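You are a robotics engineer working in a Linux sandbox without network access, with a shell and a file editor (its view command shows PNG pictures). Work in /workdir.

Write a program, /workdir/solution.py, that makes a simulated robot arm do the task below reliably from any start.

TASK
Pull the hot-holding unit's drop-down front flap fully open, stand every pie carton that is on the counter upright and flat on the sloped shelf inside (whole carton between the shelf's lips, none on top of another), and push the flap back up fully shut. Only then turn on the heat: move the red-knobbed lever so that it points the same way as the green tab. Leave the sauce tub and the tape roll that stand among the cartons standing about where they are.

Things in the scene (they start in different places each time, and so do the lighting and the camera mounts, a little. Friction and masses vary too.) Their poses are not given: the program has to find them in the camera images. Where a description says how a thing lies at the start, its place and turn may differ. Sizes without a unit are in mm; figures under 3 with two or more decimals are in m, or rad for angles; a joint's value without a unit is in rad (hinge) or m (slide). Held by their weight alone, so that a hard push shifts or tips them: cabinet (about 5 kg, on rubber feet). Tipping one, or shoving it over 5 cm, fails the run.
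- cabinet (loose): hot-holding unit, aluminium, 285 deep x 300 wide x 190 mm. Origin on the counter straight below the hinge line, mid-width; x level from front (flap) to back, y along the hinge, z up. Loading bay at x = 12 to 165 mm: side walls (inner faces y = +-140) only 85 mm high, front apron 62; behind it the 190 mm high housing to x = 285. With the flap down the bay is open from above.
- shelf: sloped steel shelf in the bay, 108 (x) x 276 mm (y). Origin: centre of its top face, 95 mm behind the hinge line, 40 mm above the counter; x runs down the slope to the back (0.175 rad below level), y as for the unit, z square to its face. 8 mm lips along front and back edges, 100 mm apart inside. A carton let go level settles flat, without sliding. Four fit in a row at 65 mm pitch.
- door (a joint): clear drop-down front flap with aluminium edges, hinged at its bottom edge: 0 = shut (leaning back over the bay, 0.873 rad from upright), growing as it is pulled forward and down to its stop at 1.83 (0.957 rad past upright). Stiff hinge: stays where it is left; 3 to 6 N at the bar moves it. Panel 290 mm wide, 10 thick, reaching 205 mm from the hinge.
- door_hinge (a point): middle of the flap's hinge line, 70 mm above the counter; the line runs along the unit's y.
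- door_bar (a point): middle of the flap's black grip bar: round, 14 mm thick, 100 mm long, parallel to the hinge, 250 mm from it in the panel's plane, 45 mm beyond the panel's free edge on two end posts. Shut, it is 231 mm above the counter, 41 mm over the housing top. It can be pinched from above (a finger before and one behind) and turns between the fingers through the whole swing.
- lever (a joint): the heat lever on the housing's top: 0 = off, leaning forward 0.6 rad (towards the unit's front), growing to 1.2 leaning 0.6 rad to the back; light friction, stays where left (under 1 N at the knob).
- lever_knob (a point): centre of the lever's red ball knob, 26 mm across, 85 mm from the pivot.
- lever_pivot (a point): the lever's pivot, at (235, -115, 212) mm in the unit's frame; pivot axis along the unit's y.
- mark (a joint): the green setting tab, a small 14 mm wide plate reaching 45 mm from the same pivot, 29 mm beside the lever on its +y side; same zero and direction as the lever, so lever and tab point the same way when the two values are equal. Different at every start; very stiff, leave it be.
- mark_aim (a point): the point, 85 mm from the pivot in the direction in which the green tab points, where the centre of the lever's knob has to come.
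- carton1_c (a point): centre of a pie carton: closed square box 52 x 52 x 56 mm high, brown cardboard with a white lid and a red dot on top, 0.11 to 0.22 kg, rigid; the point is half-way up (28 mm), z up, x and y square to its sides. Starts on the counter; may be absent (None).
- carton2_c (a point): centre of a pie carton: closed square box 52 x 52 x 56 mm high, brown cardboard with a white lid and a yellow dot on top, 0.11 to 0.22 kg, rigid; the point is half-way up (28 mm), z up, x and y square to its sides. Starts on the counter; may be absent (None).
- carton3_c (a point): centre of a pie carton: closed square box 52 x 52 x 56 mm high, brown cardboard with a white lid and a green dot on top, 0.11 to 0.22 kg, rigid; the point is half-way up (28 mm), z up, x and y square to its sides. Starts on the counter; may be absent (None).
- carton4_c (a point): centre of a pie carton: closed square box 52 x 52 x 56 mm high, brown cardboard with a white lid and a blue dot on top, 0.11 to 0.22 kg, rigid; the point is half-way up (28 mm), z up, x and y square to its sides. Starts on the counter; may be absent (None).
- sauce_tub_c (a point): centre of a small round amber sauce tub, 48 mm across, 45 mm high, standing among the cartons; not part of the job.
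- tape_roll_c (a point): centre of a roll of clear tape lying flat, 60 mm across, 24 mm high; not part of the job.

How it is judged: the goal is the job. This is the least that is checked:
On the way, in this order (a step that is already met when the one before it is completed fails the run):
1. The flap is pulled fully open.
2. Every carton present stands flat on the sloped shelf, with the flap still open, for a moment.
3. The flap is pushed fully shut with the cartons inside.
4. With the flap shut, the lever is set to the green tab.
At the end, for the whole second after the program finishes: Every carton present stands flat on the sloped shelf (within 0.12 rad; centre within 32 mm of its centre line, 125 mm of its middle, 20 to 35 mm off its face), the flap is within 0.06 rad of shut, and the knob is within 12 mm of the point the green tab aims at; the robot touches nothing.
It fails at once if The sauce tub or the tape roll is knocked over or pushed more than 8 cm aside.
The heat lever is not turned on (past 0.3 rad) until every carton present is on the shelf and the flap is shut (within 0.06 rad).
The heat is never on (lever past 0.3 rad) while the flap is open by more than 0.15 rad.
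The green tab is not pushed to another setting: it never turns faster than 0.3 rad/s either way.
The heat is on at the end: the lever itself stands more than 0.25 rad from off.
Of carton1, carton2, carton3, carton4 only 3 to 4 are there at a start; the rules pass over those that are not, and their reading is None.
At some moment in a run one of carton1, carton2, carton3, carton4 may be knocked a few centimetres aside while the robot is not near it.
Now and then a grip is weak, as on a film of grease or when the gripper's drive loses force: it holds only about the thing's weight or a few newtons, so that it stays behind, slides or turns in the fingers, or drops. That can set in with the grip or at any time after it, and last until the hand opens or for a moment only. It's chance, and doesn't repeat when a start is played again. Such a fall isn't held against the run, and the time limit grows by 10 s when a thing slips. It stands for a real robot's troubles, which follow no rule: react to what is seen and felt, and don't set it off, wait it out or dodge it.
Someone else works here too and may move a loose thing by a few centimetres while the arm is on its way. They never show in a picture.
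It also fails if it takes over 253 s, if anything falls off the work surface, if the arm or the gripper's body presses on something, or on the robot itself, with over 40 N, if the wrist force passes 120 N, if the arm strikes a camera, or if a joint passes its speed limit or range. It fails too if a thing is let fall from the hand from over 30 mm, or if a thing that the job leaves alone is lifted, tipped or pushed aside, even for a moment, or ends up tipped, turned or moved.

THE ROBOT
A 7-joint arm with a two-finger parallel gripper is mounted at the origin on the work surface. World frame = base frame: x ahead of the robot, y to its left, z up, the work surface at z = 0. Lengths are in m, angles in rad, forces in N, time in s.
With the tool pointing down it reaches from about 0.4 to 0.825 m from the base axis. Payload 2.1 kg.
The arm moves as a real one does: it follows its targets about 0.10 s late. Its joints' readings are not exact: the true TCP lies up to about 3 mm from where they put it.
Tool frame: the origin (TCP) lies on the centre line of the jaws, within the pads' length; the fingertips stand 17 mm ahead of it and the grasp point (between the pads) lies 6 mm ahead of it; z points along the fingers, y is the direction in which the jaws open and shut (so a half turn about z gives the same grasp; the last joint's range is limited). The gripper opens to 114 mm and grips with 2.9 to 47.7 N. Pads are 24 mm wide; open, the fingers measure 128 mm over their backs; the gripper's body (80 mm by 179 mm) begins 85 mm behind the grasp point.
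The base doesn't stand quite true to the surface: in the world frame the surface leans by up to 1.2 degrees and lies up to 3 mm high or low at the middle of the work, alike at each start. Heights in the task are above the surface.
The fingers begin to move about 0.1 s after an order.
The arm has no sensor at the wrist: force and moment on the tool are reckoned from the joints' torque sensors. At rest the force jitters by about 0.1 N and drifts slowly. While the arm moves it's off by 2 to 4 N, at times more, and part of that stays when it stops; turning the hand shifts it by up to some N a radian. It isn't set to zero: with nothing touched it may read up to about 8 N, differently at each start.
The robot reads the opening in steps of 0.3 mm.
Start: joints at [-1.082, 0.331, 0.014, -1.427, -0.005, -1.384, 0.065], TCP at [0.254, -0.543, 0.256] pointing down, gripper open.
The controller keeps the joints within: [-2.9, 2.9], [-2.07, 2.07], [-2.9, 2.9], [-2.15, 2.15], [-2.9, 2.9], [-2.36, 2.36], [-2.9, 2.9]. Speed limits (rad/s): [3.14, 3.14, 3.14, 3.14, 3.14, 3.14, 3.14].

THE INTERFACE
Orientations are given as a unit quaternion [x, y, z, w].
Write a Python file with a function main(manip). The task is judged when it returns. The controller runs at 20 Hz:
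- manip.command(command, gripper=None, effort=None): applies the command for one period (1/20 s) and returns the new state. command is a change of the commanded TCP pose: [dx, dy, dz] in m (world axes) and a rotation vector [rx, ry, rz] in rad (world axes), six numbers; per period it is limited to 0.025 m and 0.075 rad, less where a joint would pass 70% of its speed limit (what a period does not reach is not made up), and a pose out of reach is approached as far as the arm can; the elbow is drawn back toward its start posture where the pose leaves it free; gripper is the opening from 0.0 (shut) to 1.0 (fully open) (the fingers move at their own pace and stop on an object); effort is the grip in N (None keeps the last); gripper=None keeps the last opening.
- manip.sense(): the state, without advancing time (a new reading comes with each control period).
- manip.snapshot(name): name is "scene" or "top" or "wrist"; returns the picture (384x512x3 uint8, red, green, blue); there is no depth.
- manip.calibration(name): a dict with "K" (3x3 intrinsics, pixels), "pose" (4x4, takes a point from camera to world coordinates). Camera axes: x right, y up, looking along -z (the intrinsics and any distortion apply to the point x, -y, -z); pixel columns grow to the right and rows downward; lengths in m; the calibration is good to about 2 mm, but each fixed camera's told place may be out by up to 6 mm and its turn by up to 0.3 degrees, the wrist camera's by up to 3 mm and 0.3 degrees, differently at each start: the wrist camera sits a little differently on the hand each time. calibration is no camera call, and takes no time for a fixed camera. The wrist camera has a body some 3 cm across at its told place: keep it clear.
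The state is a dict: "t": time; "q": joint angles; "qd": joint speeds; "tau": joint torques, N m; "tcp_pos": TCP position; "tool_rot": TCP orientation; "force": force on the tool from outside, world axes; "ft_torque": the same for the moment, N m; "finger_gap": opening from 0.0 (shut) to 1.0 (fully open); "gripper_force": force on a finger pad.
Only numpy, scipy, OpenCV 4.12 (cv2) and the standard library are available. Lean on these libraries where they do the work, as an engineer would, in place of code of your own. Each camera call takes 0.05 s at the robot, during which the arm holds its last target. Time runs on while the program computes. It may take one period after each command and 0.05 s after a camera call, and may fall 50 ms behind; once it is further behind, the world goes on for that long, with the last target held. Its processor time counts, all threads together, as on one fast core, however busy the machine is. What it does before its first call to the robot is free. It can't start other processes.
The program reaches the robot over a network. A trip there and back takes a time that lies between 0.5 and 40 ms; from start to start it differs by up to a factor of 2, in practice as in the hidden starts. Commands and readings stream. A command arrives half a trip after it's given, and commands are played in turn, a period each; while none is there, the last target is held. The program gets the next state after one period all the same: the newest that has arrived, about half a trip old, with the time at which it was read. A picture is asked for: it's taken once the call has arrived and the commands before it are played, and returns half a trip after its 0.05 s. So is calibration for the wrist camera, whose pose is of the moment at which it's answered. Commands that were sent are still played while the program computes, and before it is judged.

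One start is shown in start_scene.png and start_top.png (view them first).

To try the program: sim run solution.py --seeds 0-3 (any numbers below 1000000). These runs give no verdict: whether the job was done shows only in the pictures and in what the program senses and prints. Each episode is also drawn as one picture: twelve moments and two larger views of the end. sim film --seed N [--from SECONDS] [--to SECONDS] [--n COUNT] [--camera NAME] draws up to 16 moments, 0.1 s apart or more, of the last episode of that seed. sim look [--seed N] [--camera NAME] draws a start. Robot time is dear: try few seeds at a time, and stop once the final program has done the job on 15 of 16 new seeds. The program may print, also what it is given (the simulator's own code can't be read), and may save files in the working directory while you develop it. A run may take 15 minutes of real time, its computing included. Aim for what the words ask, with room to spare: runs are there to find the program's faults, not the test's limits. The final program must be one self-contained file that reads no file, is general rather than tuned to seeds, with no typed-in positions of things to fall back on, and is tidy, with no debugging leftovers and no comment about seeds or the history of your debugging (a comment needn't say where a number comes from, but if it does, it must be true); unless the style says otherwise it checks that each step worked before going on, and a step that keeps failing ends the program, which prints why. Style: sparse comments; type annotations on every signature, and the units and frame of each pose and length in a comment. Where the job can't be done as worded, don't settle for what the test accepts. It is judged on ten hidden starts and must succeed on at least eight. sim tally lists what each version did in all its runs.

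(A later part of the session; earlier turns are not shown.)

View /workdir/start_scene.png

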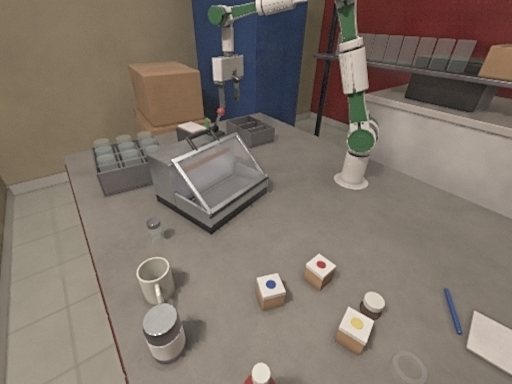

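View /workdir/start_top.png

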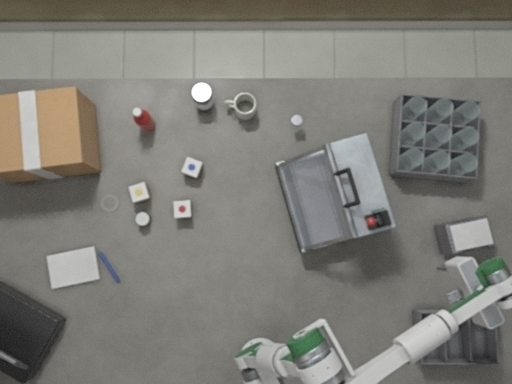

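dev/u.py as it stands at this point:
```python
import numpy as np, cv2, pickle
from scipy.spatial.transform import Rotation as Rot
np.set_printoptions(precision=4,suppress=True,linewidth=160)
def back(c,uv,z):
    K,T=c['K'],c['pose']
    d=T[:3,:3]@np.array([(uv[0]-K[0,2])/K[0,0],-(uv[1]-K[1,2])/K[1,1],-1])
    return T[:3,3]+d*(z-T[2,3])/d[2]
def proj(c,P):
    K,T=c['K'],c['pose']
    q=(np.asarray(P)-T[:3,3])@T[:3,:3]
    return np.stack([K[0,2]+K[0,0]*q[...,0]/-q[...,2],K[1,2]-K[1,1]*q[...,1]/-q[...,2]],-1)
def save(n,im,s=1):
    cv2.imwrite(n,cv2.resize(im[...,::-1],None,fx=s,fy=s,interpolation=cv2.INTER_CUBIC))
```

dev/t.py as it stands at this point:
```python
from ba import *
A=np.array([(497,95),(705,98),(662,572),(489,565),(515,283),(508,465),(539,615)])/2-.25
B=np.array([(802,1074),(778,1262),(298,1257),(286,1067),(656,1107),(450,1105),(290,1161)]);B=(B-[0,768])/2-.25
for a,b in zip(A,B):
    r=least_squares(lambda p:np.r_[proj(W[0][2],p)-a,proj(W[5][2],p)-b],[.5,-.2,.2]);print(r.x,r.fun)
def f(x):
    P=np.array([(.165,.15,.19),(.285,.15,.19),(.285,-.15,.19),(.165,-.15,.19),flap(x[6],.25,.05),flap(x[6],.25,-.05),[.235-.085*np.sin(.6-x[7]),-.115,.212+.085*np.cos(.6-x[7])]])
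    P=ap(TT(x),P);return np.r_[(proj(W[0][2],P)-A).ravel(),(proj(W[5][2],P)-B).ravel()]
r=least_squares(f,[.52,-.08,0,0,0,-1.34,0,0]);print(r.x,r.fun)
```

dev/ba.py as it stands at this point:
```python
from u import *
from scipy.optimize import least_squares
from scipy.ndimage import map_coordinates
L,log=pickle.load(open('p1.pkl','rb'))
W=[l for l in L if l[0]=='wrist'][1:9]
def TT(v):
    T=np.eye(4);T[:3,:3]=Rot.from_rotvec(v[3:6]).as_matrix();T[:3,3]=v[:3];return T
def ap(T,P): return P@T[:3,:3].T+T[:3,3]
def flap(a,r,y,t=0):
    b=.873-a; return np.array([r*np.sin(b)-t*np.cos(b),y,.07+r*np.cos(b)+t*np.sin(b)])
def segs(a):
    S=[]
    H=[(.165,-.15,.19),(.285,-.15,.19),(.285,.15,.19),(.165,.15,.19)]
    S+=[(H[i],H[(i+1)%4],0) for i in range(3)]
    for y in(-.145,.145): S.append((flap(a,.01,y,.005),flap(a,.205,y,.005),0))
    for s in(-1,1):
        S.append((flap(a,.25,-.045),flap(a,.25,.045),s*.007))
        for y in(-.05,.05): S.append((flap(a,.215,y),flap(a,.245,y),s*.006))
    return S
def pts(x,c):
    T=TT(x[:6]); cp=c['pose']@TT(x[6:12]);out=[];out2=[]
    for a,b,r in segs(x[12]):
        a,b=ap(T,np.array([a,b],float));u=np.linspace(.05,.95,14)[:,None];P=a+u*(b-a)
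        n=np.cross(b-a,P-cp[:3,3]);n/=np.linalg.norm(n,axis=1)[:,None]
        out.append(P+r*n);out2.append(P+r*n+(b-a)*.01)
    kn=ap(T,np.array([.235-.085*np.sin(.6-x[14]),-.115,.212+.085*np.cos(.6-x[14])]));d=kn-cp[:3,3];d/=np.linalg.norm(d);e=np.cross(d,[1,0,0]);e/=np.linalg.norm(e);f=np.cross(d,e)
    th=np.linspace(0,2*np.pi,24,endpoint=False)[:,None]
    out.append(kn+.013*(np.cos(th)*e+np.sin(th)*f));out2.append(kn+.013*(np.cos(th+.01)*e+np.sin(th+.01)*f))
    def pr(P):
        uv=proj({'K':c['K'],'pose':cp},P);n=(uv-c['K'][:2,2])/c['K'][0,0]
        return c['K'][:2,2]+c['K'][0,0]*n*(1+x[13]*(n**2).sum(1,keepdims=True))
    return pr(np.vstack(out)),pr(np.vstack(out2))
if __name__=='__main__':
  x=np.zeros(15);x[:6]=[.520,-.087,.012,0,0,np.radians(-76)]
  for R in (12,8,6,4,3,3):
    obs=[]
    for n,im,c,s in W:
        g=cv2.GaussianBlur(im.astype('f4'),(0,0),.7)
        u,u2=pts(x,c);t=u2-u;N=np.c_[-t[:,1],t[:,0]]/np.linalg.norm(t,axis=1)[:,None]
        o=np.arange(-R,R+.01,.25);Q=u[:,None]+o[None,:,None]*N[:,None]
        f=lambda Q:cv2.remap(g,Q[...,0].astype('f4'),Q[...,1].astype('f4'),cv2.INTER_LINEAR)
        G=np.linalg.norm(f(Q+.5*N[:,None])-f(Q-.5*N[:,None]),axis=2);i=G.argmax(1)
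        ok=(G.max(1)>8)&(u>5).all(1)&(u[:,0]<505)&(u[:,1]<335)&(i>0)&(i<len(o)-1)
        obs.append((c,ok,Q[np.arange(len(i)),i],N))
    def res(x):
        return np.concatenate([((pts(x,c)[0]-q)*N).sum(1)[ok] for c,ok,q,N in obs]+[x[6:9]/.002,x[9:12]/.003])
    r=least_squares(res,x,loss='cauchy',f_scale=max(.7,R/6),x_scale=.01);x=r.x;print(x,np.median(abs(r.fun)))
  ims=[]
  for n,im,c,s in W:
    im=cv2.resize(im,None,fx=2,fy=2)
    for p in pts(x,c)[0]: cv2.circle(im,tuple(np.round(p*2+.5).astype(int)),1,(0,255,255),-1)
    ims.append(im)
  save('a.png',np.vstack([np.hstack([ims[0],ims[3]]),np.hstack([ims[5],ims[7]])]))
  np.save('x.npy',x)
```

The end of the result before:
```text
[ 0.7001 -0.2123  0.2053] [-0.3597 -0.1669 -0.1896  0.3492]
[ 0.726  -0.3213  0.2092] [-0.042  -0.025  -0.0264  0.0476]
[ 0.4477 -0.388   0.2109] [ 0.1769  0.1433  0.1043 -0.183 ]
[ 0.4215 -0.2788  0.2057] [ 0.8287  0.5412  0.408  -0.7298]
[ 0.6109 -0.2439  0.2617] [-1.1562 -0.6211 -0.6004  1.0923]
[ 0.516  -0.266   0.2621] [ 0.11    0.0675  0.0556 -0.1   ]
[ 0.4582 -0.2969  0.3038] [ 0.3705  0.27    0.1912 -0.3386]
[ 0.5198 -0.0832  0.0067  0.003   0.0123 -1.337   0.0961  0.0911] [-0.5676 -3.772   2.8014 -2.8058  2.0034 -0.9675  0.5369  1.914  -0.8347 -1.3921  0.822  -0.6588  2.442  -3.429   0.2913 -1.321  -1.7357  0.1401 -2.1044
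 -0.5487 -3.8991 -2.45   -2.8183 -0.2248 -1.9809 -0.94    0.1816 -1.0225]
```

```bash
cd /workdir/dev; sed -i 's/x\[:6\]=\[.520,-.087,.012,0,0,np.radians(-76)\]/x[:6]=[.519,-.082,.0,0,0,-1.34];x[12]=.09;x[14]=.1;x[7]=.003/; s/for R in (12,8,6,4,3,3)/for R in (6,5,4,4,3,3,3,2,2)/' ba.py; python3 ba.py
```

View /workdir/dev/a.png

```text
[ 0.5219 -0.0785  0.0057  0.0038  0.0153 -1.3494  0.0008  0.0042 -0.0029 -0.0031  0.0041 -0.0059  0.0861 -0.0315  0.1153] 0.7756066880840464
[ 0.5222 -0.0787  0.0059  0.0019  0.0125 -1.3504  0.0001  0.0039 -0.0033 -0.0024  0.0026 -0.0071  0.084  -0.031   0.119 ] 0.708864753430785
[ 0.5224 -0.0789  0.0056  0.0019  0.0113 -1.3503 -0.      0.0037 -0.0033 -0.0016  0.002  -0.0079  0.0842 -0.0301  0.121 ] 0.6893979646442311
[ 0.5222 -0.0789  0.0057  0.0003  0.0115 -1.3509  0.0002  0.0039 -0.0032 -0.0025  0.0029 -0.0076  0.083  -0.0287  0.1222] 0.6971988490971559
[ 0.5223 -0.079   0.0056  0.0001  0.0104 -1.3509 -0.      0.0039 -0.0033 -0.0023  0.002  -0.0075  0.0825 -0.031   0.1233] 0.66021620628073
[ 0.5224 -0.079   0.0057  0.0006  0.0106 -1.351  -0.      0.0038 -0.0032 -0.002   0.002  -0.0078  0.0831 -0.0295  0.1223] 0.644369114518816
[ 0.5223 -0.0789  0.0056  0.0011  0.0107 -1.3505 -0.      0.0038 -0.0034 -0.0022  0.0021 -0.0074  0.083  -0.0309  0.1231] 0.6807227552296724
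[ 0.5223 -0.0789  0.0055  0.0009  0.0114 -1.3511 -0.0001  0.0037 -0.0035 -0.0017  0.0019 -0.0078  0.0831 -0.0296  0.1203] 0.5440136995721216
[ 0.5223 -0.079   0.0055 -0.0001  0.011  -1.3512  0.0001  0.0039 -0.0034 -0.0022  0.0026 -0.0079  0.0824 -0.0277  0.1215] 0.5185404356878068
```

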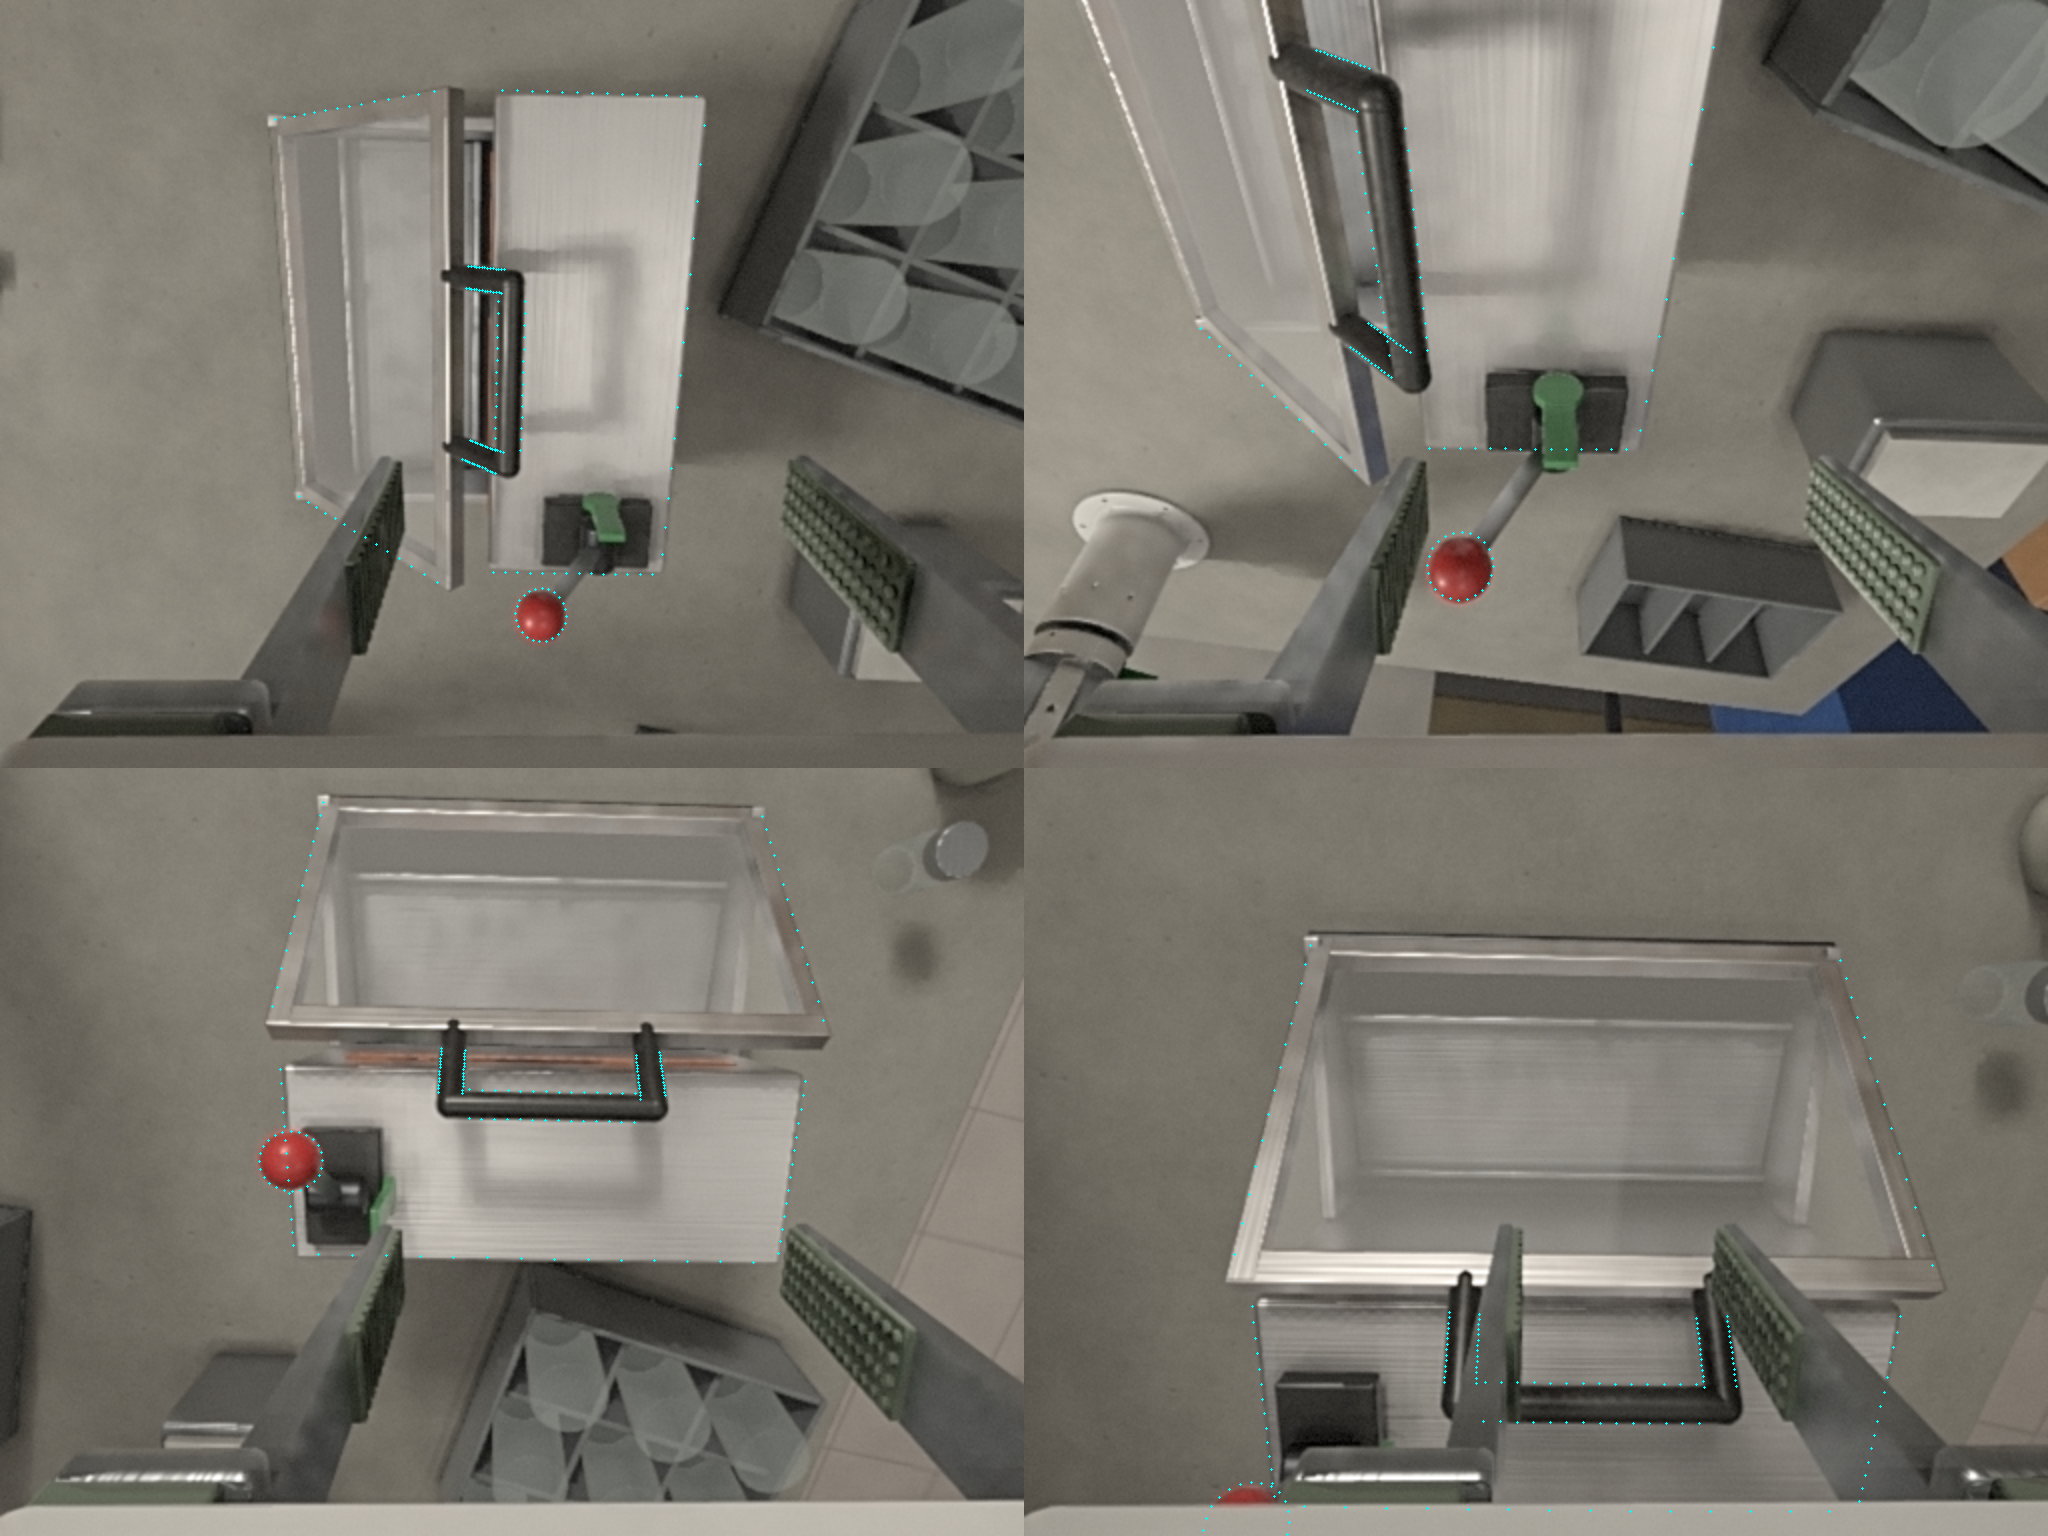

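```bash
cd /workdir; cat > dev/p2.py <<'E'
import numpy as np, cv2, pickle
from scipy.spatial.transform import Rotation as Rot
np.set_printoptions(precision=4,suppress=True,linewidth=170)
def down(yaw,tilt=0): return Rot.from_euler('z',yaw)*Rot.from_euler('x',np.pi)*Rot.from_euler('y',tilt)
def main(m):
    for i in range(10): s=m.command(np.zeros(6))
    st={'p':s['tcp_pos'].copy(),'R':Rot.from_quat(s['tool_rot'])}
    L=[];log=[]
    def step(pp,RR,g=None,e=None):
        s=m.command(np.r_[pp-st['p'],(RR*st['R'].inv()).as_rotvec()],g,e); st['p'],st['R']=pp,RR; log.append((s,pp)); return s
    def go(p,R,g=None,v=.25,e=None,w=8):
        p0,R0=st['p'],st['R']; rv=(R*R0.inv()).as_rotvec()
        n=int(max(np.linalg.norm(p-p0)/v,np.linalg.norm(rv)/.9,.3)*1.5*20)
        for i in range(1,n+1):
            u=i/n;u=u*u*(3-2*u)
            step(p0+u*(p-p0),Rot.from_rotvec(u*rv)*R0,g,e)
        for i in range(w): s=step(p,R)
        print(round(s['t'],1),'err',(s['tcp_pos']-p)*1e3,s['force'],round(s['finger_gap']*114,1),round(s['gripper_force'],1))
    def shot(names=('wrist',)):
        for n in names:
            L.append((n,m.snapshot(n),m.calibration(n),m.sense()))
    O=np.array([.5223,-.079,.0055]);a=-1.351;C=Rot.from_rotvec([0,.011,a])
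    cab=lambda x,y,z:O+C.apply([x,y,z])
    bar=lambda t:cab(.25*np.sin(.873-t),0,.07+.25*np.cos(.873-t))
    R=down(a+np.pi/2);Z=np.array([0,0,1.])
    go(st['p']+[0,0,.12],st['R'],w=1)
    go(bar(.083)+.13*Z,R,.4);shot()
    go(bar(.083),R,.4,v=.1);shot()
    go(bar(.083),R,0,e=30,w=15);shot()
    for i,t in enumerate(np.r_[np.linspace(.083,1.75,100),np.linspace(1.75,1.87,30)]):
        s=step(bar(t),R)
        if i%5==0: print(round(t,2),C.inv().apply(s['force']),C.inv().apply(s['tcp_pos']-st['p'])*1e3,round(s['finger_gap']*114,1),round(s['gripper_force'],1))
        if i>100 and np.linalg.norm(s['force']-f0)>15: break
        if i==100: f0=s['force']
    go(bar(t-.01),R)
    go(bar(t-.01),R,.4);shot()
    go(bar(t-.01)+.13*Z,R,.4);shot(('wrist','top','scene'))
    go(cab(-.05,0,.42),R,1);shot()
    go(cab(.095,0,.38),down(a+np.pi),1);shot()
    go(cab(.095,0,.26),down(a+np.pi),1);shot()
    go(cab(.095,0,.34),down(a+np.pi),1)
    c=np.array([.584,.2608,.058]);R=down(np.pi/2)
    go(c+.27*Z,R,.75);go(c+.08*Z,R);shot()
    go(c-.008*Z,R,v=.08);shot();go(c-.008*Z,R,0,e=30,w=15);shot()
    go(c+.03*Z,R,v=.08);shot();go(c+.27*Z,R);shot()
    R=down(a+np.pi)
    go(cab(.095,0,.36),R);shot()
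    go(cab(.095,0,.26),R);shot()
    go(cab(.092,.095,.18),R);shot()
    f0=m.sense()['force']
    go(cab(.092,.095,.11),R,v=.05);f0=m.sense()['force']
    for i in range(60):
        s=step(st['p']-.0007*Z,R); print(i,C.inv().apply(s['tcp_pos']-O),s['force']-f0)
        if s['force'][2]-f0[2]>7: break
    go(st['p']+.001*Z,R);shot()
    go(st['p'],R,58/114,w=10);shot()
    go(cab(.092,.095,.18),R,v=.08);shot()
    go(cab(.095,0,.34),R,1);shot(('wrist','top','scene'))
    pickle.dump((L,log),open('dev/p2.pkl','wb'))
E
sim run dev/p2.py --seeds 0; cd dev; python3 -c "
from u import *
L,log=pickle.load(open('p2.pkl','rb'))
W=[l for l in L if l[0]=='wrist']
ims=[w[1] for w in W];print(len(ims))
save('a.png',np.vstack([np.hstack(ims[r*4:r*4+4]) for r in range(5)]))
"
```

View /workdir/dev/a.png

```text
seed 0: ran (50.49 s)
  peaks (forces smoothed over 0.04 s; joint_speed as a share of its limit): {'wrist_N': 22.05, 'joint_speed': 0.34}; upsets: ['carton2 knocked at 44.5 s']
  printed:
    1.2 err [-0.6901 -0.7507 -0.3388] [ 1.8207  0.8029 -3.4675] 114.0 0.0
    4.2 err [-2.2562 -2.8323  2.2301] [-8.5426 -0.9388 -3.3633] 45.7 0.0
    6.5 err [-2.0902 -1.0682  1.4752] [-7.6757 -2.5751 -2.8203] 45.7 0.0
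    7.8 err [-2.1123 -0.7493  1.5804] [-8.5541 -1.069  -7.8462] 13.2 30.0
    0.08 [-0.5826 -8.5578 -8.2873] [ 0.258  -2.2345  1.5753] 13.2 30.0
    0.17 [  3.0665  -9.394  -12.7271] [ 8.7577 -2.2528 -6.2818] 13.2 30.0
    0.25 [  0.9088 -11.4543 -14.1346] [ 6.1666 -2.3947 -3.1008] 13.5 30.0
    0.34 [  0.9303 -13.5797 -16.9477] [ 6.4216 -2.4639 -2.4597] 13.5 30.0
    0.42 [  1.1516 -12.7254 -19.0275] [ 7.0861 -2.5743 -2.0471] 13.5 30.0
    0.5 [  0.5789 -12.2496 -20.9464] [ 7.9791 -2.6875 -1.5699] 13.5 30.0
    0.59 [  1.2982 -13.9601 -23.6539] [ 8.8792 -2.8061 -0.9296] 13.5 30.0
    0.67 [  4.5963 -13.1158 -23.8487] [10.0554 -2.893  -0.1607] 13.5 30.0
    0.76 [  4.0624 -13.1912 -22.5664] [10.1071 -2.9619  0.9925] 13.5 30.0
    0.84 [  5.0106 -12.2569 -24.3078] [11.6756 -3.0713  2.1887] 13.5 30.0
    0.92 [  5.5768 -12.5609 -24.8499] [11.6136 -3.1503  2.8139] 13.5 30.0
    1.01 [  9.6807 -11.5279 -23.443 ] [13.2265 -3.274   4.0855] 13.5 30.0
    1.09 [  8.6269 -11.9122 -22.7576] [14.7098 -3.3923  5.5971] 13.5 30.0
    1.18 [  9.8216 -14.1932 -21.0623] [15.936  -3.5127  7.3285] 13.5 30.0
    1.26 [  9.842  -13.8705 -17.2697] [16.5865 -3.5968  9.1477] 13.5 30.0
    1.35 [ 10.187  -15.1409 -13.2585] [16.7094 -3.6734 10.9402] 13.5 29.9
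    1.43 [ 10.012  -14.3454  -9.5791] [16.2347 -3.7475 12.5328] 13.5 29.9
    1.51 [  8.5064 -17.1386  -7.7925] [15.2359 -3.8182 13.8309] 13.5 29.9
    1.6 [  8.9906 -18.8106  -8.8477] [14.3829 -3.9064 15.2642] 13.5 29.9
    1.68 [ 10.4725 -17.3173  -7.475 ] [13.4602 -3.999  16.6394] 13.5 29.9
    1.75 [ 10.3173 -19.3385  -6.3368] [ 9.2347 -4.0609 13.9601] 13.5 29.9
    1.77 [  9.2903 -18.593   -5.0517] [ 7.9143 -4.0752 12.8464] 13.5 29.9
    1.79 [  8.1374 -21.9275  -4.6576] [ 7.7316 -4.0875 12.985 ] 13.5 29.9
    1.81 [ 10.2703 -20.6596  -4.7037] [ 7.5205 -4.0971 13.0448] 13.5 29.9
    1.83 [  7.432  -20.3287  -3.2736] [ 7.2398 -4.108  13.0206] 13.5 29.9
    1.85 [  7.4408 -20.4609  -3.8178] [ 6.9467 -4.1225 12.9863] 13.5 29.9
    15.2 err [-3.1071 -5.2617  9.392 ] [-15.5577 -12.0652  -3.4342] 13.5 29.9
    16.1 err [-0.7986 -2.188   2.8776] [-8.2806 -1.809  -3.4564] 45.7 0.0
    17.3 err [-1.3644 -1.892   1.4167] [-8.5277 -4.2589 -4.9441] 45.7 0.0
    18.9 err [-0.7539  1.8124  2.5147] [-8.1436 -3.5578 -3.9697] 114.0 0.0
    21.9 err [-1.5481 -1.2246  2.1406] [ -3.7363 -12.8701  -4.983 ] 114.0 0.0
    23.1 err [-1.3294 -1.5288  2.615 ] [ -3.4839 -14.9542  -1.7807] 114.0 0.0
    24.0 err [-1.4611 -1.1293  0.9813] [ -4.8471 -14.6747  -6.396 ] 114.0 0.0
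    27.0 err [-0.814  -6.4617  2.3612] [ -6.1114 -13.1838  -3.8445] 85.6 0.0
    28.5 err [-1.5018 -1.2522  2.4829] [ -5.3197 -12.8976  -3.061 ] 85.6 0.0
    30.6 err [-1.7679 -1.5008  2.0209] [ -4.4855 -13.5743  -1.8505] 85.6 0.0
    31.8 err [-1.9652 -1.3671  1.7491] [ -4.2843 -14.0973  -3.795 ] 52.0 30.0
    33.0 err [-1.7397 -1.4819  2.2126] [ -6.9378 -15.1789  -4.2471] 52.0 30.0
    34.8 err [-1.7572 -1.5058  2.6008] [ -5.7549 -13.4725  -3.9806] 52.0 30.0
    37.9 err [-0.631  -1.1645  1.8608] [ -4.8453 -15.6401  -4.0704] 52.0 30.0
    38.9 err [-1.1977 -1.0269  2.7183] [ -3.2755 -14.4783  -5.0219] 52.0 30.0
    40.1 err [-1.0024 -0.5821  1.45  ] [ -4.6658 -14.3561  -6.3663] 52.0 30.0
    42.6 err [-1.4924 -1.3676  2.0572] [ -3.3714 -15.6719  -4.4354] 52.0 30.0
    0 [0.093  0.0932 0.112 ] [-0.0221  0.0049 -0.137 ]
    1 [0.093  0.0933 0.1119] [ 0.6969  0.0703 -0.636 ]
    2 [0.0931 0.0933 0.1115] [ 0.4472  0.5058 -0.3199]
    3 [0.093  0.0933 0.1108] [0.8022 1.0902 0.2331]
    4 [0.093  0.0933 0.1101] [0.5586 1.2961 1.2898]
    5 [0.093  0.0933 0.1093] [0.4085 1.3949 1.0306]
    6 [0.093  0.0933 0.1086] [-0.2263  0.5997  0.9052]
    7 [0.093  0.0933 0.1079] [-0.2376  1.1047  0.5324]
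    8 [0.093  0.0933 0.1071] [-0.6748  1.1071  1.0506]
    9 [0.093  0.0933 0.1064] [-0.7911  0.5533  1.3272]
    10 [0.093  0.0933 0.1057] [-0.1586  0.5764  1.0739]
    11 [0.093  0.0933 0.105 ] [-0.4743  1.2059  0.5942]
    12 [0.093  0.0933 0.1043] [-0.2308  1.0293  1.3373]
    13 [0.0931 0.0933 0.1036] [-0.033   2.1414  1.1216]
    14 [0.0931 0.0933 0.1029] [-0.1115  2.1352  1.0977]
    15 [0.0931 0.0933 0.1022] [-0.6504  2.5815 -0.177 ]
    16 [0.0931 0.0933 0.1015] [-1.2056  2.3403  0.7235]
    17 [0.0931 0.0933 0.101 ] [-1.2475  1.8069  2.7601]
    18 [0.0932 0.0934 0.1009] [-2.0017  1.815   4.5596]
    19 [0.0933 0.0934 0.1008] [-2.4973  2.0897  6.4639]
    20 [0.0933 0.0934 0.1007] [-3.287   2.0164  9.0351]
    44.5 err [-0.8661 -2.0253  4.2416] [ -6.9613 -13.8794   5.297 ] 52.0 30.0
    45.5 err [-1.5448 -1.2777  2.0059] [ -3.3155 -15.9119  -4.1901] 58.0 0.0
    47.5 err [-1.5274 -1.3476  2.0972] [ -4.2855 -13.0743  -4.329 ] 58.0 0.0
    49.0 err [-2.3415 -1.7048  2.2582] [ -2.2568 -11.9694  -3.4948] 114.0 0.0
seed 0 drawn, picture: /workdir/pics/film_3_0.png
1 run
20
```

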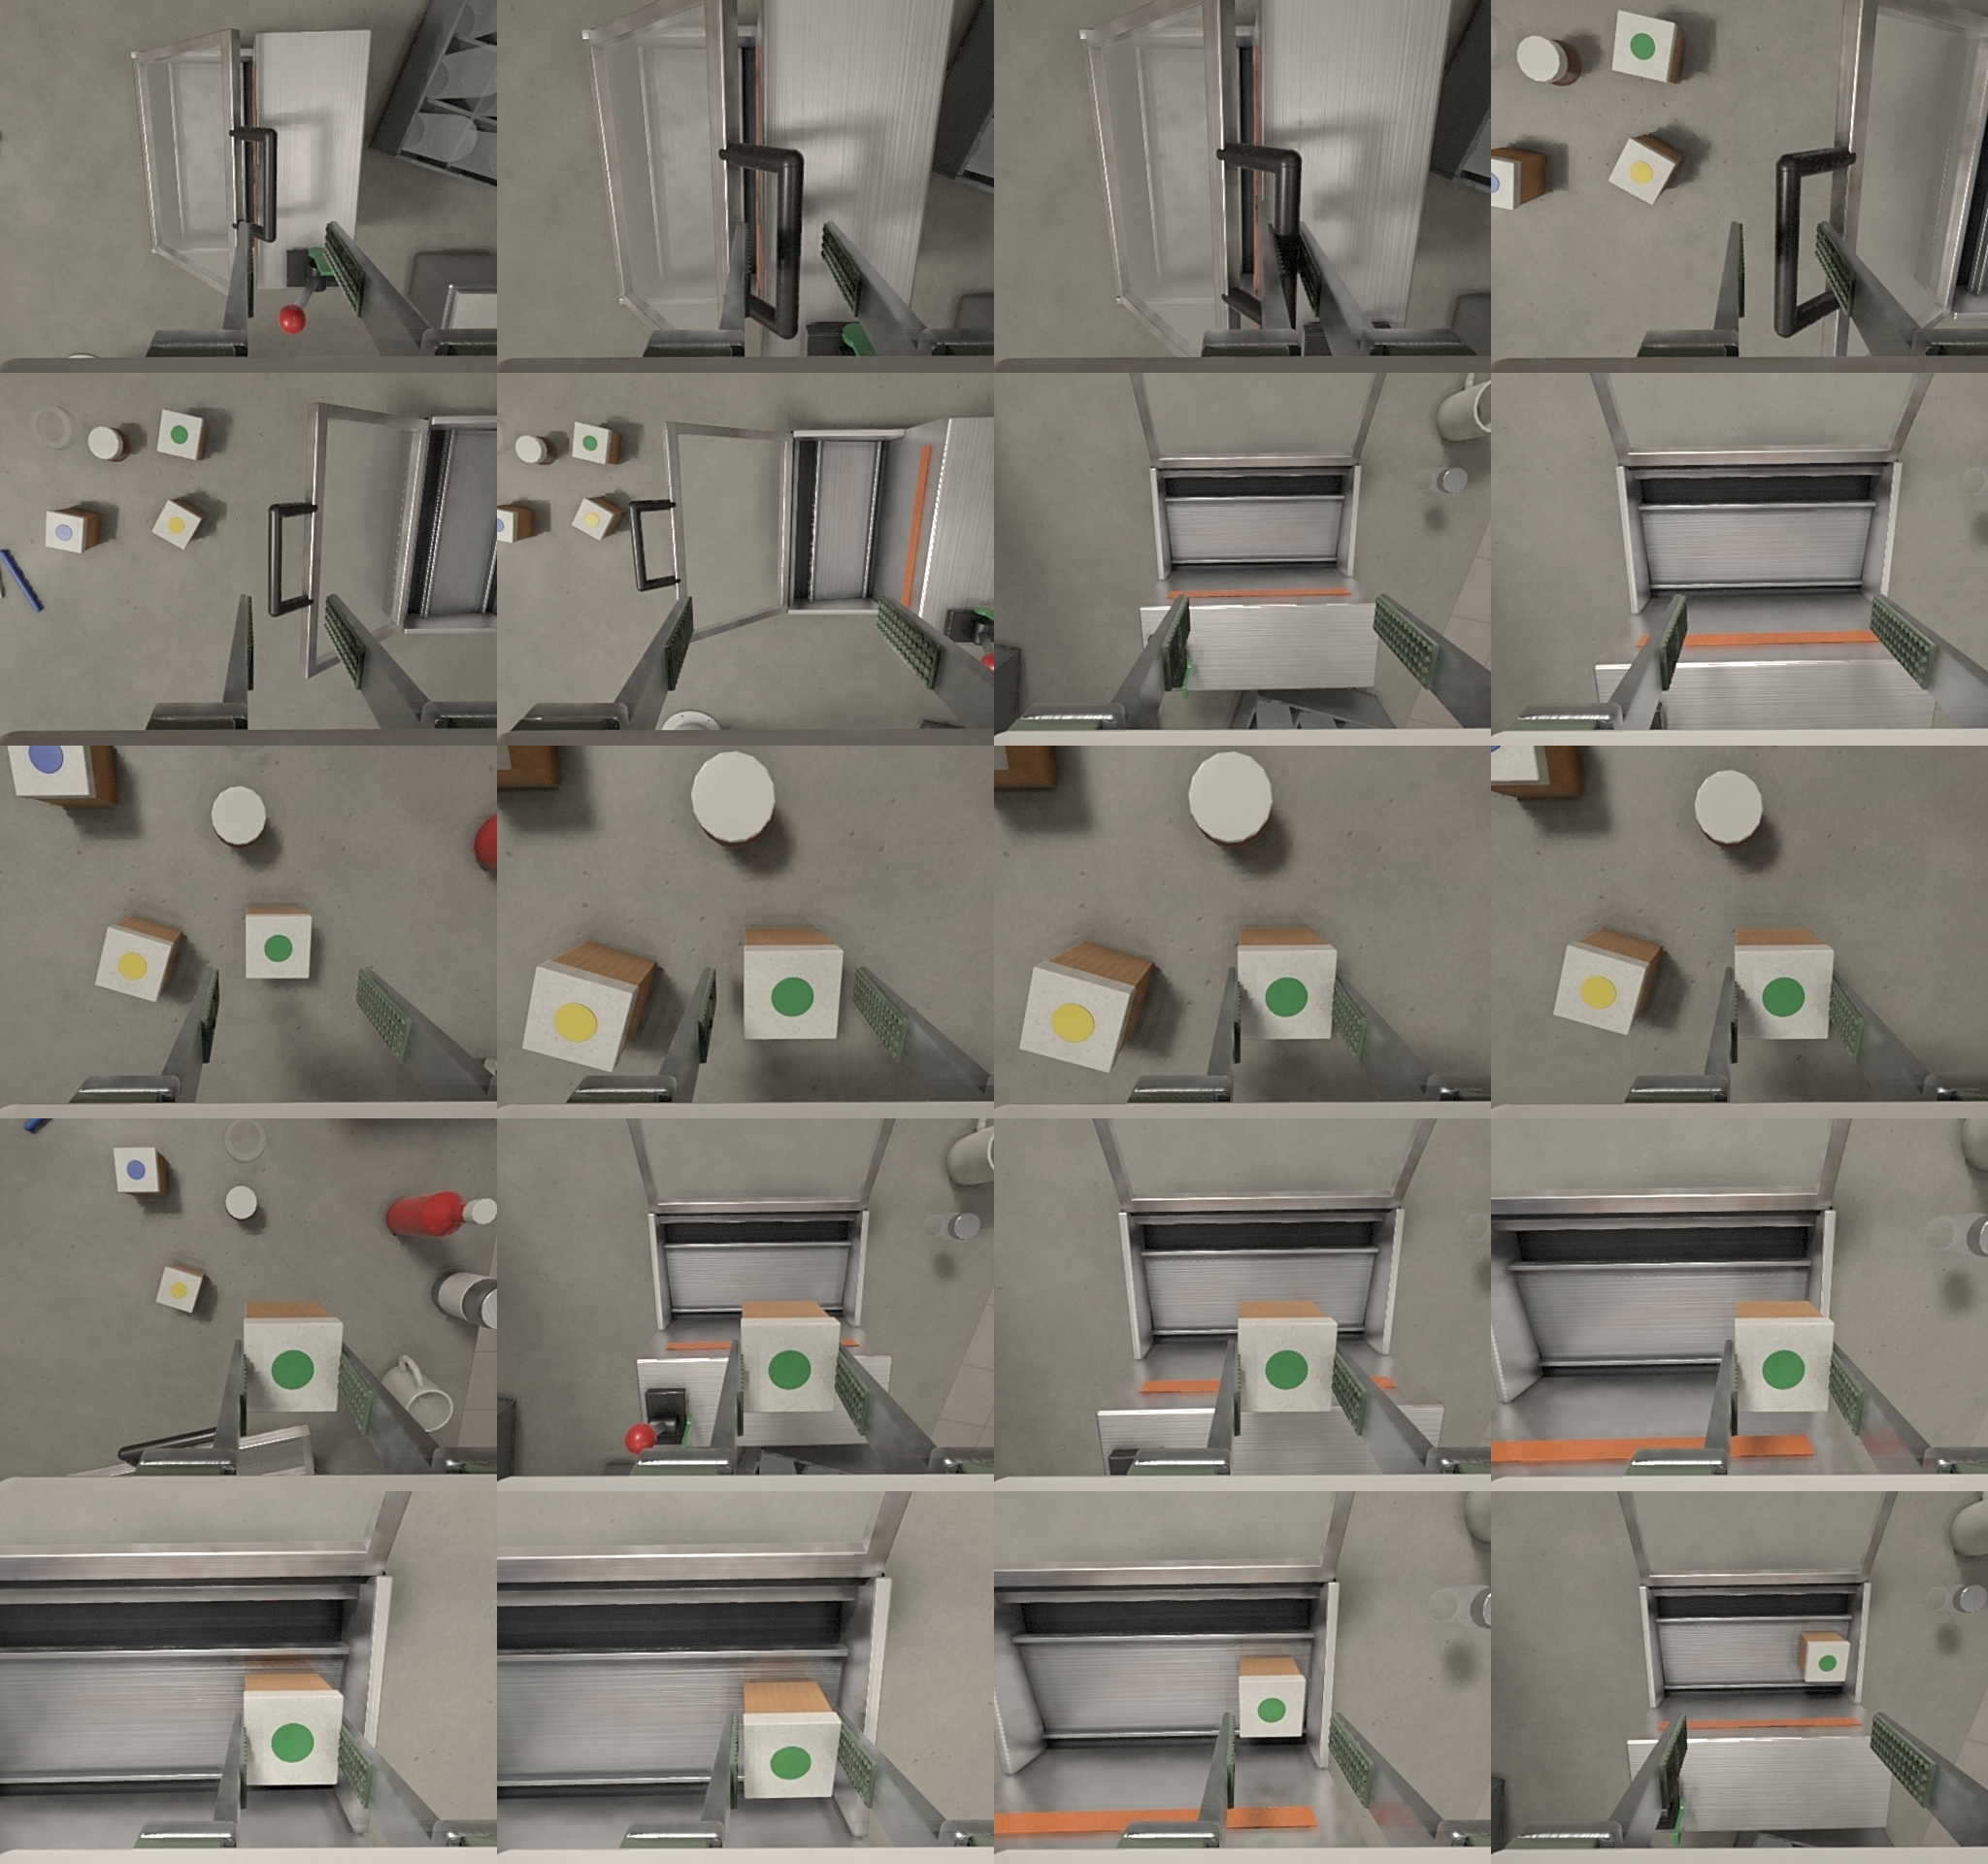

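```bash
cd /workdir/dev; cat > t.py <<'E'
from u import *
L,log=pickle.load(open('p2.pkl','rb'))
a=-1.351;C=Rot.from_rotvec([0,.011,a]);O=np.array([.5223,-.079,.0055])
R=Rot.from_euler('z',a+np.pi/2)*Rot.from_euler('x',np.pi)
np.set_printoptions(precision=2)
for s,p in log[::3]:
    if 6<s['t']<16.5:
        P=C.inv().apply(s['tcp_pos']-O)-[0,0,.07]
        print(round(s['t'],2),'ang',round(.873-np.arctan2(P[0],P[2]),3),'r',round(np.hypot(P[0],P[2])*1e3,1),'e',C.inv().apply(s['tcp_pos']-p)*1e3,'rot',1e3*C.inv().apply((Rot.from_quat(s['tool_rot'])*R.inv()).as_rotvec()),'F',C.inv().apply(s['force']),'M',C.inv().apply(s['ft_torque']))
print(np.diff([s['t'] for s,p in log[:60]]))
for s,p in log[:60:2]: print(round(s['t'],2),(s['tcp_pos']-p)*1e3)
E
python3 t.py
```

```text
6.15 ang 0.09 r 252.6 e [ 0.6  -1.43  3.1 ] rot [ 1.38 -4.69 -0.15] F [-0.14 -8.02 -3.56] M [-1.42 -0.1   0.36]
6.3 ang 0.087 r 252.1 e [ 0.82 -1.69  2.16] rot [ 1.28 -4.89 -0.7 ] F [ 0.51 -7.93 -3.6 ] M [-1.37 -0.22  0.34]
6.45 ang 0.086 r 251.7 e [ 0.69 -2.06  1.75] rot [ 0.52 -4.51 -0.86] F [ 0.59 -7.67 -3.03] M [-1.33 -0.22  0.33]
6.65 ang 0.085 r 251.2 e [ 0.47 -2.42  1.24] rot [-0.43 -3.94 -0.87] F [ 0.66 -7.98 -2.81] M [-1.38 -0.21  0.35]
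6.8 ang 0.085 r 250.9 e [ 0.34 -2.68  0.94] rot [-1.07 -3.53 -0.91] F [-0.05 -8.7  -3.06] M [-1.51 -0.12  0.38]
6.95 ang 0.085 r 251.5 e [ 0.62 -2.28  1.47] rot [-0.02 -4.22 -0.95] F [-0.24 -9.09 -2.79] M [-1.57 -0.07  0.41]
7.1 ang 0.087 r 251.2 e [ 0.25 -2.23  1.51] rot [-0.63 -3.47  0.96] F [-0.61 -9.63 -4.72] M [-1.69 -0.07  0.55]
7.25 ang 0.087 r 251.3 e [ 0.25 -2.23  1.52] rot [-0.79 -3.32  0.35] F [-0.52 -9.42 -5.52] M [-1.63 -0.07  0.55]
7.4 ang 0.087 r 251.3 e [ 0.25 -2.23  1.54] rot [-0.81 -3.2  -0.02] F [-0.33 -9.28 -5.99] M [-1.61 -0.09  0.55]
7.55 ang 0.087 r 251.3 e [ 0.26 -2.23  1.55] rot [-0.81 -3.15 -0.27] F [-0.5  -9.03 -6.62] M [-1.57 -0.08  0.55]
7.7 ang 0.087 r 251.3 e [ 0.26 -2.24  1.56] rot [-0.8  -3.13 -0.43] F [-0.58 -8.78 -7.37] M [-1.53 -0.05  0.54]
7.91 ang 0.087 r 251.3 e [ 0.26 -2.23  1.58] rot [-0.89 -3.27 -0.52] F [-0.58 -8.56 -8.29] M [-1.49 -0.04  0.53]
8.06 ang 0.092 r 251.3 e [ 8.37 -2.21 -6.17] rot [-1.3  -5.11 -2.27] F [  1.15  -8.04 -11.01] M [-1.44 -0.36  0.51]
8.21 ang 0.144 r 251.1 e [ 8.35 -2.28 -5.71] rot [-2.4  -4.8  -2.18] F [  3.07 -11.24 -10.9 ] M [-1.98 -0.99  0.57]
8.36 ang 0.205 r 251.1 e [ 6.62 -2.38 -3.65] rot [-2.74 -2.51 -1.  ] F [  3.89  -9.82 -13.78] M [-1.74 -1.01  0.51]
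8.51 ang 0.26 r 251.2 e [ 5.89 -2.4  -2.56] rot [-3.12 -1.32 -0.48] F [ -0.65 -10.5  -16.17] M [-1.95 -0.36  0.46]
8.66 ang 0.309 r 251.3 e [ 6.42 -2.46 -2.46] rot [-2.29 -2.27 -0.77] F [  0.93 -13.58 -16.95] M [-2.49 -0.53  0.56]
8.81 ang 0.358 r 251.3 e [ 6.82 -2.53 -2.23] rot [-1.79 -2.87 -1.02] F [  0.09 -12.64 -18.7 ] M [-2.37 -0.45  0.53]
8.96 ang 0.407 r 251.4 e [ 7.24 -2.6  -1.96] rot [-1.46 -3.28 -1.36] F [  1.96 -14.71 -19.44] M [-2.73 -0.75  0.58]
9.11 ang 0.456 r 251.5 e [ 7.79 -2.67 -1.68] rot [-1.12 -3.73 -1.96] F [  1.73 -13.53 -20.49] M [-2.5  -0.66  0.53]
9.26 ang 0.505 r 251.6 e [ 8.33 -2.73 -1.32] rot [-0.81 -4.05 -2.61] F [  1.02 -13.33 -19.33] M [-2.46 -0.4   0.55]
9.41 ang 0.553 r 251.8 e [ 8.88 -2.81 -0.93] rot [-0.41 -4.39 -3.35] F [  1.3  -13.96 -23.65] M [-2.6  -0.63  0.6 ]
9.56 ang 0.601 r 251.9 e [ 9.58 -2.85 -0.53] rot [ 0.15 -5.09 -4.24] F [  2.18 -12.83 -24.62] M [-2.43 -0.8   0.59]
9.71 ang 0.651 r 252.1 e [ 9.87 -2.9   0.08] rot [-0.03 -5.66 -4.39] F [  3.48 -13.06 -25.3 ] M [-2.46 -0.99  0.57]
9.86 ang 0.7 r 252.3 e [10.09 -2.95  0.78] rot [-0.23 -6.69 -4.04] F [  3.18 -12.96 -23.28] M [-2.38 -0.79  0.54]
10.01 ang 0.75 r 252.4 e [10.35 -3.    1.34] rot [-0.28 -7.41 -4.04] F [  4.46 -15.01 -25.03] M [-2.81 -1.2   0.6 ]
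10.16 ang 0.795 r 252.8 e [11.68 -3.07  2.19] rot [ -0.64 -11.63  -3.59] F [  5.01 -12.26 -24.31] M [-2.32 -1.24  0.48]
10.31 ang 0.846 r 252.4 e [11.27 -3.09  2.38] rot [ -0.79 -10.35  -3.68] F [  6.79 -12.89 -24.34] M [-2.41 -1.55  0.49]
10.46 ang 0.894 r 252.5 e [11.98 -3.17  3.03] rot [ -0.6  -11.65  -4.05] F [  5.79 -11.8  -25.04] M [-2.24 -1.45  0.49]
10.61 ang 0.94 r 252.6 e [12.96 -3.25  3.8 ] rot [  0.05 -13.2   -4.9 ] F [  8.75 -11.74 -23.4 ] M [-2.2  -1.78  0.48]
10.76 ang 0.986 r 252.7 e [13.88 -3.32  4.66] rot [  0.79 -14.55  -5.8 ] F [  8.27 -14.35 -22.06] M [-2.64 -1.77  0.6 ]
10.91 ang 1.032 r 252.7 e [14.71 -3.39  5.6 ] rot [  1.6  -15.77  -6.67] F [  8.63 -11.91 -22.76] M [-2.34 -1.99  0.52]
11.06 ang 1.078 r 252.8 e [15.52 -3.48  6.62] rot [  2.29 -17.18  -7.38] F [ 10.53 -13.13 -19.7 ] M [-2.52 -2.18  0.54]
11.21 ang 1.124 r 252.8 e [16.07 -3.53  7.68] rot [  3.05 -18.01  -8.07] F [  9.72 -13.7  -19.71] M [-2.64 -2.26  0.54]
11.36 ang 1.171 r 252.9 e [16.53 -3.58  8.79] rot [  3.66 -18.95  -8.49] F [  9.91 -15.17 -17.49] M [-2.9  -2.18  0.59]
11.51 ang 1.219 r 252.9 e [16.71 -3.63  9.87] rot [  4.19 -19.36  -8.82] F [  9.6  -14.35 -15.92] M [-2.82 -2.23  0.53]
11.66 ang 1.267 r 252.9 e [16.71 -3.67 10.94] rot [  4.54 -19.67  -8.89] F [ 10.19 -15.14 -13.26] M [-2.95 -2.28  0.53]
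11.81 ang 1.316 r 252.9 e [16.5  -3.72 11.91] rot [  4.72 -19.75  -8.74] F [  9.94 -14.98 -11.92] M [-2.95 -2.32  0.47]
11.96 ang 1.366 r 252.9 e [16.05 -3.76 12.81] rot [  4.75 -19.41  -8.44] F [  9.44 -14.85 -10.71] M [-3.   -2.25  0.43]
12.11 ang 1.416 r 252.8 e [15.45 -3.8  13.61] rot [  4.6  -18.98  -7.96] F [  8.53 -16.49  -6.69] M [-3.24 -1.96  0.47]
12.26 ang 1.467 r 252.8 e [14.81 -3.85 14.32] rot [  4.53 -18.62  -7.36] F [  6.91 -19.23  -6.7 ] M [-3.77 -1.82  0.56]
12.41 ang 1.516 r 252.7 e [14.38 -3.91 15.26] rot [  5.6  -18.62  -6.88] F [  8.99 -18.81  -8.85] M [-3.69 -2.27  0.49]
12.56 ang 1.564 r 252.7 e [14.09 -3.97 16.34] rot [  7.17 -18.86  -6.4 ] F [  9.25 -17.85  -8.16] M [-3.56 -2.25  0.45]
12.71 ang 1.615 r 252.6 e [13.12 -4.01 16.75] rot [  6.71 -18.17  -5.38] F [  9.98 -17.53  -6.65] M [-3.47 -2.28  0.4 ]
12.86 ang 1.667 r 252.4 e [12.15 -4.05 17.04] rot [  6.04 -17.2   -4.67] F [ 10.62 -18.9   -5.46] M [-3.71 -2.48  0.41]
13.01 ang 1.699 r 252.3 e [ 7.95 -4.08 12.68] rot [  5.42 -16.88  -3.63] F [ 10.57 -17.94  -5.09] M [-3.57 -2.41  0.36]
13.16 ang 1.711 r 252.3 e [ 7.91 -4.08 12.85] rot [  5.51 -16.99  -3.74] F [  9.29 -18.59  -5.05] M [-3.68 -2.21  0.38]
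13.31 ang 1.724 r 252.2 e [ 7.82 -4.08 12.94] rot [  5.39 -17.16  -3.4 ] F [ 10.4  -20.79  -5.47] M [-4.09 -2.45  0.44]
13.46 ang 1.736 r 252.2 e [ 7.67 -4.09 12.96] rot [  5.23 -16.92  -3.22] F [  7.58 -22.06  -4.78] M [-4.3  -1.96  0.52]
13.61 ang 1.749 r 252.1 e [ 7.52 -4.1  12.98] rot [  5.08 -16.69  -3.08] F [  8.84 -20.15  -4.31] M [-3.98 -2.18  0.42]
13.76 ang 1.761 r 252.0 e [ 7.38 -4.1  13.  ] rot [  4.92 -16.46  -2.94] F [  9.24 -18.8   -5.5 ] M [-3.76 -2.31  0.35]
13.91 ang 1.774 r 252.0 e [ 7.24 -4.11 13.02] rot [  4.75 -16.23  -2.81] F [  7.43 -20.33  -3.27] M [-4.   -1.92  0.42]
14.06 ang 1.787 r 251.9 e [ 7.09 -4.12 13.03] rot [  4.59 -16.    -2.68] F [  6.43 -20.77  -3.83] M [-4.1  -1.79  0.46]
14.21 ang 1.799 r 251.9 e [ 6.95 -4.12 13.04] rot [  4.42 -15.78  -2.55] F [  7.74 -20.6   -3.6 ] M [-4.07 -2.01  0.43]
14.36 ang 1.812 r 251.8 e [ 6.79 -4.13 13.05] rot [  4.26 -15.48  -2.43] F [  8.51 -20.64  -3.52] M [-4.06 -2.01  0.41]
14.51 ang 1.819 r 251.8 e [ 5.38 -4.14 10.99] rot [  4.16 -15.14  -2.36] F [  9.23 -20.26  -3.33] M [-4.   -2.24  0.4 ]
14.66 ang 1.819 r 251.7 e [ 4.72 -4.18  9.95] rot [  4.91 -14.45  -2.66] F [  8.82 -19.31  -3.89] M [-3.78 -2.17  0.41]
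14.81 ang 1.819 r 251.7 e [ 4.38 -4.22  9.41] rot [  5.65 -13.78  -2.17] F [  8.22 -18.03  -3.56] M [-3.57 -2.05  0.41]
14.96 ang 1.819 r 251.7 e [ 4.38 -4.24  9.4 ] rot [  5.94 -13.72  -1.91] F [  8.21 -17.6   -3.53] M [-3.46 -2.07  0.39]
15.11 ang 1.819 r 251.7 e [ 4.38 -4.24  9.4 ] rot [  5.94 -13.71  -1.84] F [  8.34 -17.59  -3.58] M [-3.48 -2.07  0.4 ]
15.26 ang 1.819 r 251.7 e [ 4.38 -4.24  9.4 ] rot [  5.93 -13.67  -1.8 ] F [  8.4  -17.81  -3.39] M [-3.49 -2.08  0.41]
15.41 ang 1.823 r 255.7 e [ 0.61  1.09 10.9 ] rot [20.6  -5.72 -2.93] F [  3.66 -12.21  -6.15] M [-2.24 -0.9   0.44]
15.56 ang 1.843 r 260.0 e [-5.88  2.19  9.13] rot [18.58  2.97  3.44] F [ 4.29 -9.82 -3.69] M [-1.67 -0.83  0.36]
15.71 ang 1.851 r 258.5 e [-5.89  2.19  6.56] rot [13.98  0.07  7.52] F [ 0.37 -6.05 -2.  ] M [-1.09 -0.15  0.27]
15.86 ang 1.843 r 252.0 e [0.72 0.51 4.59] rot [ 7.91 -3.13 -3.13] F [ -0.8  -10.23  -3.05] M [-1.79  0.04  0.48]
16.01 ang 1.843 r 249.5 e [ 2.77 -1.17  3.17] rot [ 3.13 -4.79 -5.72] F [-1.3  -8.66 -2.83] M [-1.51  0.12  0.4 ]
16.21 ang 1.855 r 252.8 e [-1.65 -1.04 -3.78] rot [ 2.59 -4.34  3.97] F [ 2.13 -8.98 -3.75] M [-1.56 -0.5   0.37]
16.36 ang 1.814 r 258.9 e [ -0.4   -3.97 -19.11] rot [-8.86 -5.88  2.41] F [ 1.32 -9.96 -6.04] M [-1.77 -0.41  0.43]
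[0.05 0.05 0.05 0.05 0.05 0.05 0.05 0.05 0.05 0.05 0.05 0.05 0.05 0.05 0.05 0.05 0.05 0.05 0.05 0.05 0.05 0.05 0.05 0.05 0.05 0.05 0.05 0.05 0.05 0.05 0.05
 0.05 0.05 0.05 0.05 0.05 0.05 0.05 0.05 0.05 0.05 0.05 0.05 0.05 0.05 0.05 0.05 0.05 0.05 0.05 0.05 0.05 0.05 0.05 0.05 0.05 0.05 0.05 0.05]
0.55 [ 0.21  0.08 -1.76]
0.65 [ -0.82   1.24 -11.6 ]
0.75 [ -1.15   0.37 -18.27]
0.85 [ -0.94  -0.12 -21.62]
0.95 [ -0.67  -0.39 -21.51]
1.05 [ -0.53  -0.6  -17.67]
1.15 [ -0.48  -0.74 -10.12]
1.25 [-0.69 -0.75 -0.34]
1.35 [-2.43 -1.84  2.02]
1.45 [-5.62 -5.18  1.96]
1.55 [-8.17 -8.15  2.96]
1.65 [-9.92 -9.74  2.72]
1.75 [-11.32 -10.95   2.42]
1.85 [-12.55 -12.04   2.26]
1.95 [-13.67 -13.04   2.18]
2.05 [-14.67 -13.95   2.12]
2.15 [-15.55 -14.75   2.08]
2.25 [-16.26 -15.39   2.05]
2.35 [-16.77 -15.84   2.06]
2.45 [-17.06 -16.1    2.08]
2.55 [-17.01 -16.3    2.1 ]
2.65 [-17.12 -16.04   1.84]
2.75 [-18.22 -14.82   1.67]
2.85 [-18.49 -14.46   2.11]
2.95 [-18.62 -14.51   2.26]
3.05 [-18.5  -14.65   2.34]
3.15 [-16.6  -13.31   2.46]
3.25 [-14.2  -11.86   2.36]
3.35 [-11.91 -10.33   2.16]
3.45 [-9.73 -8.66  2.01]
```

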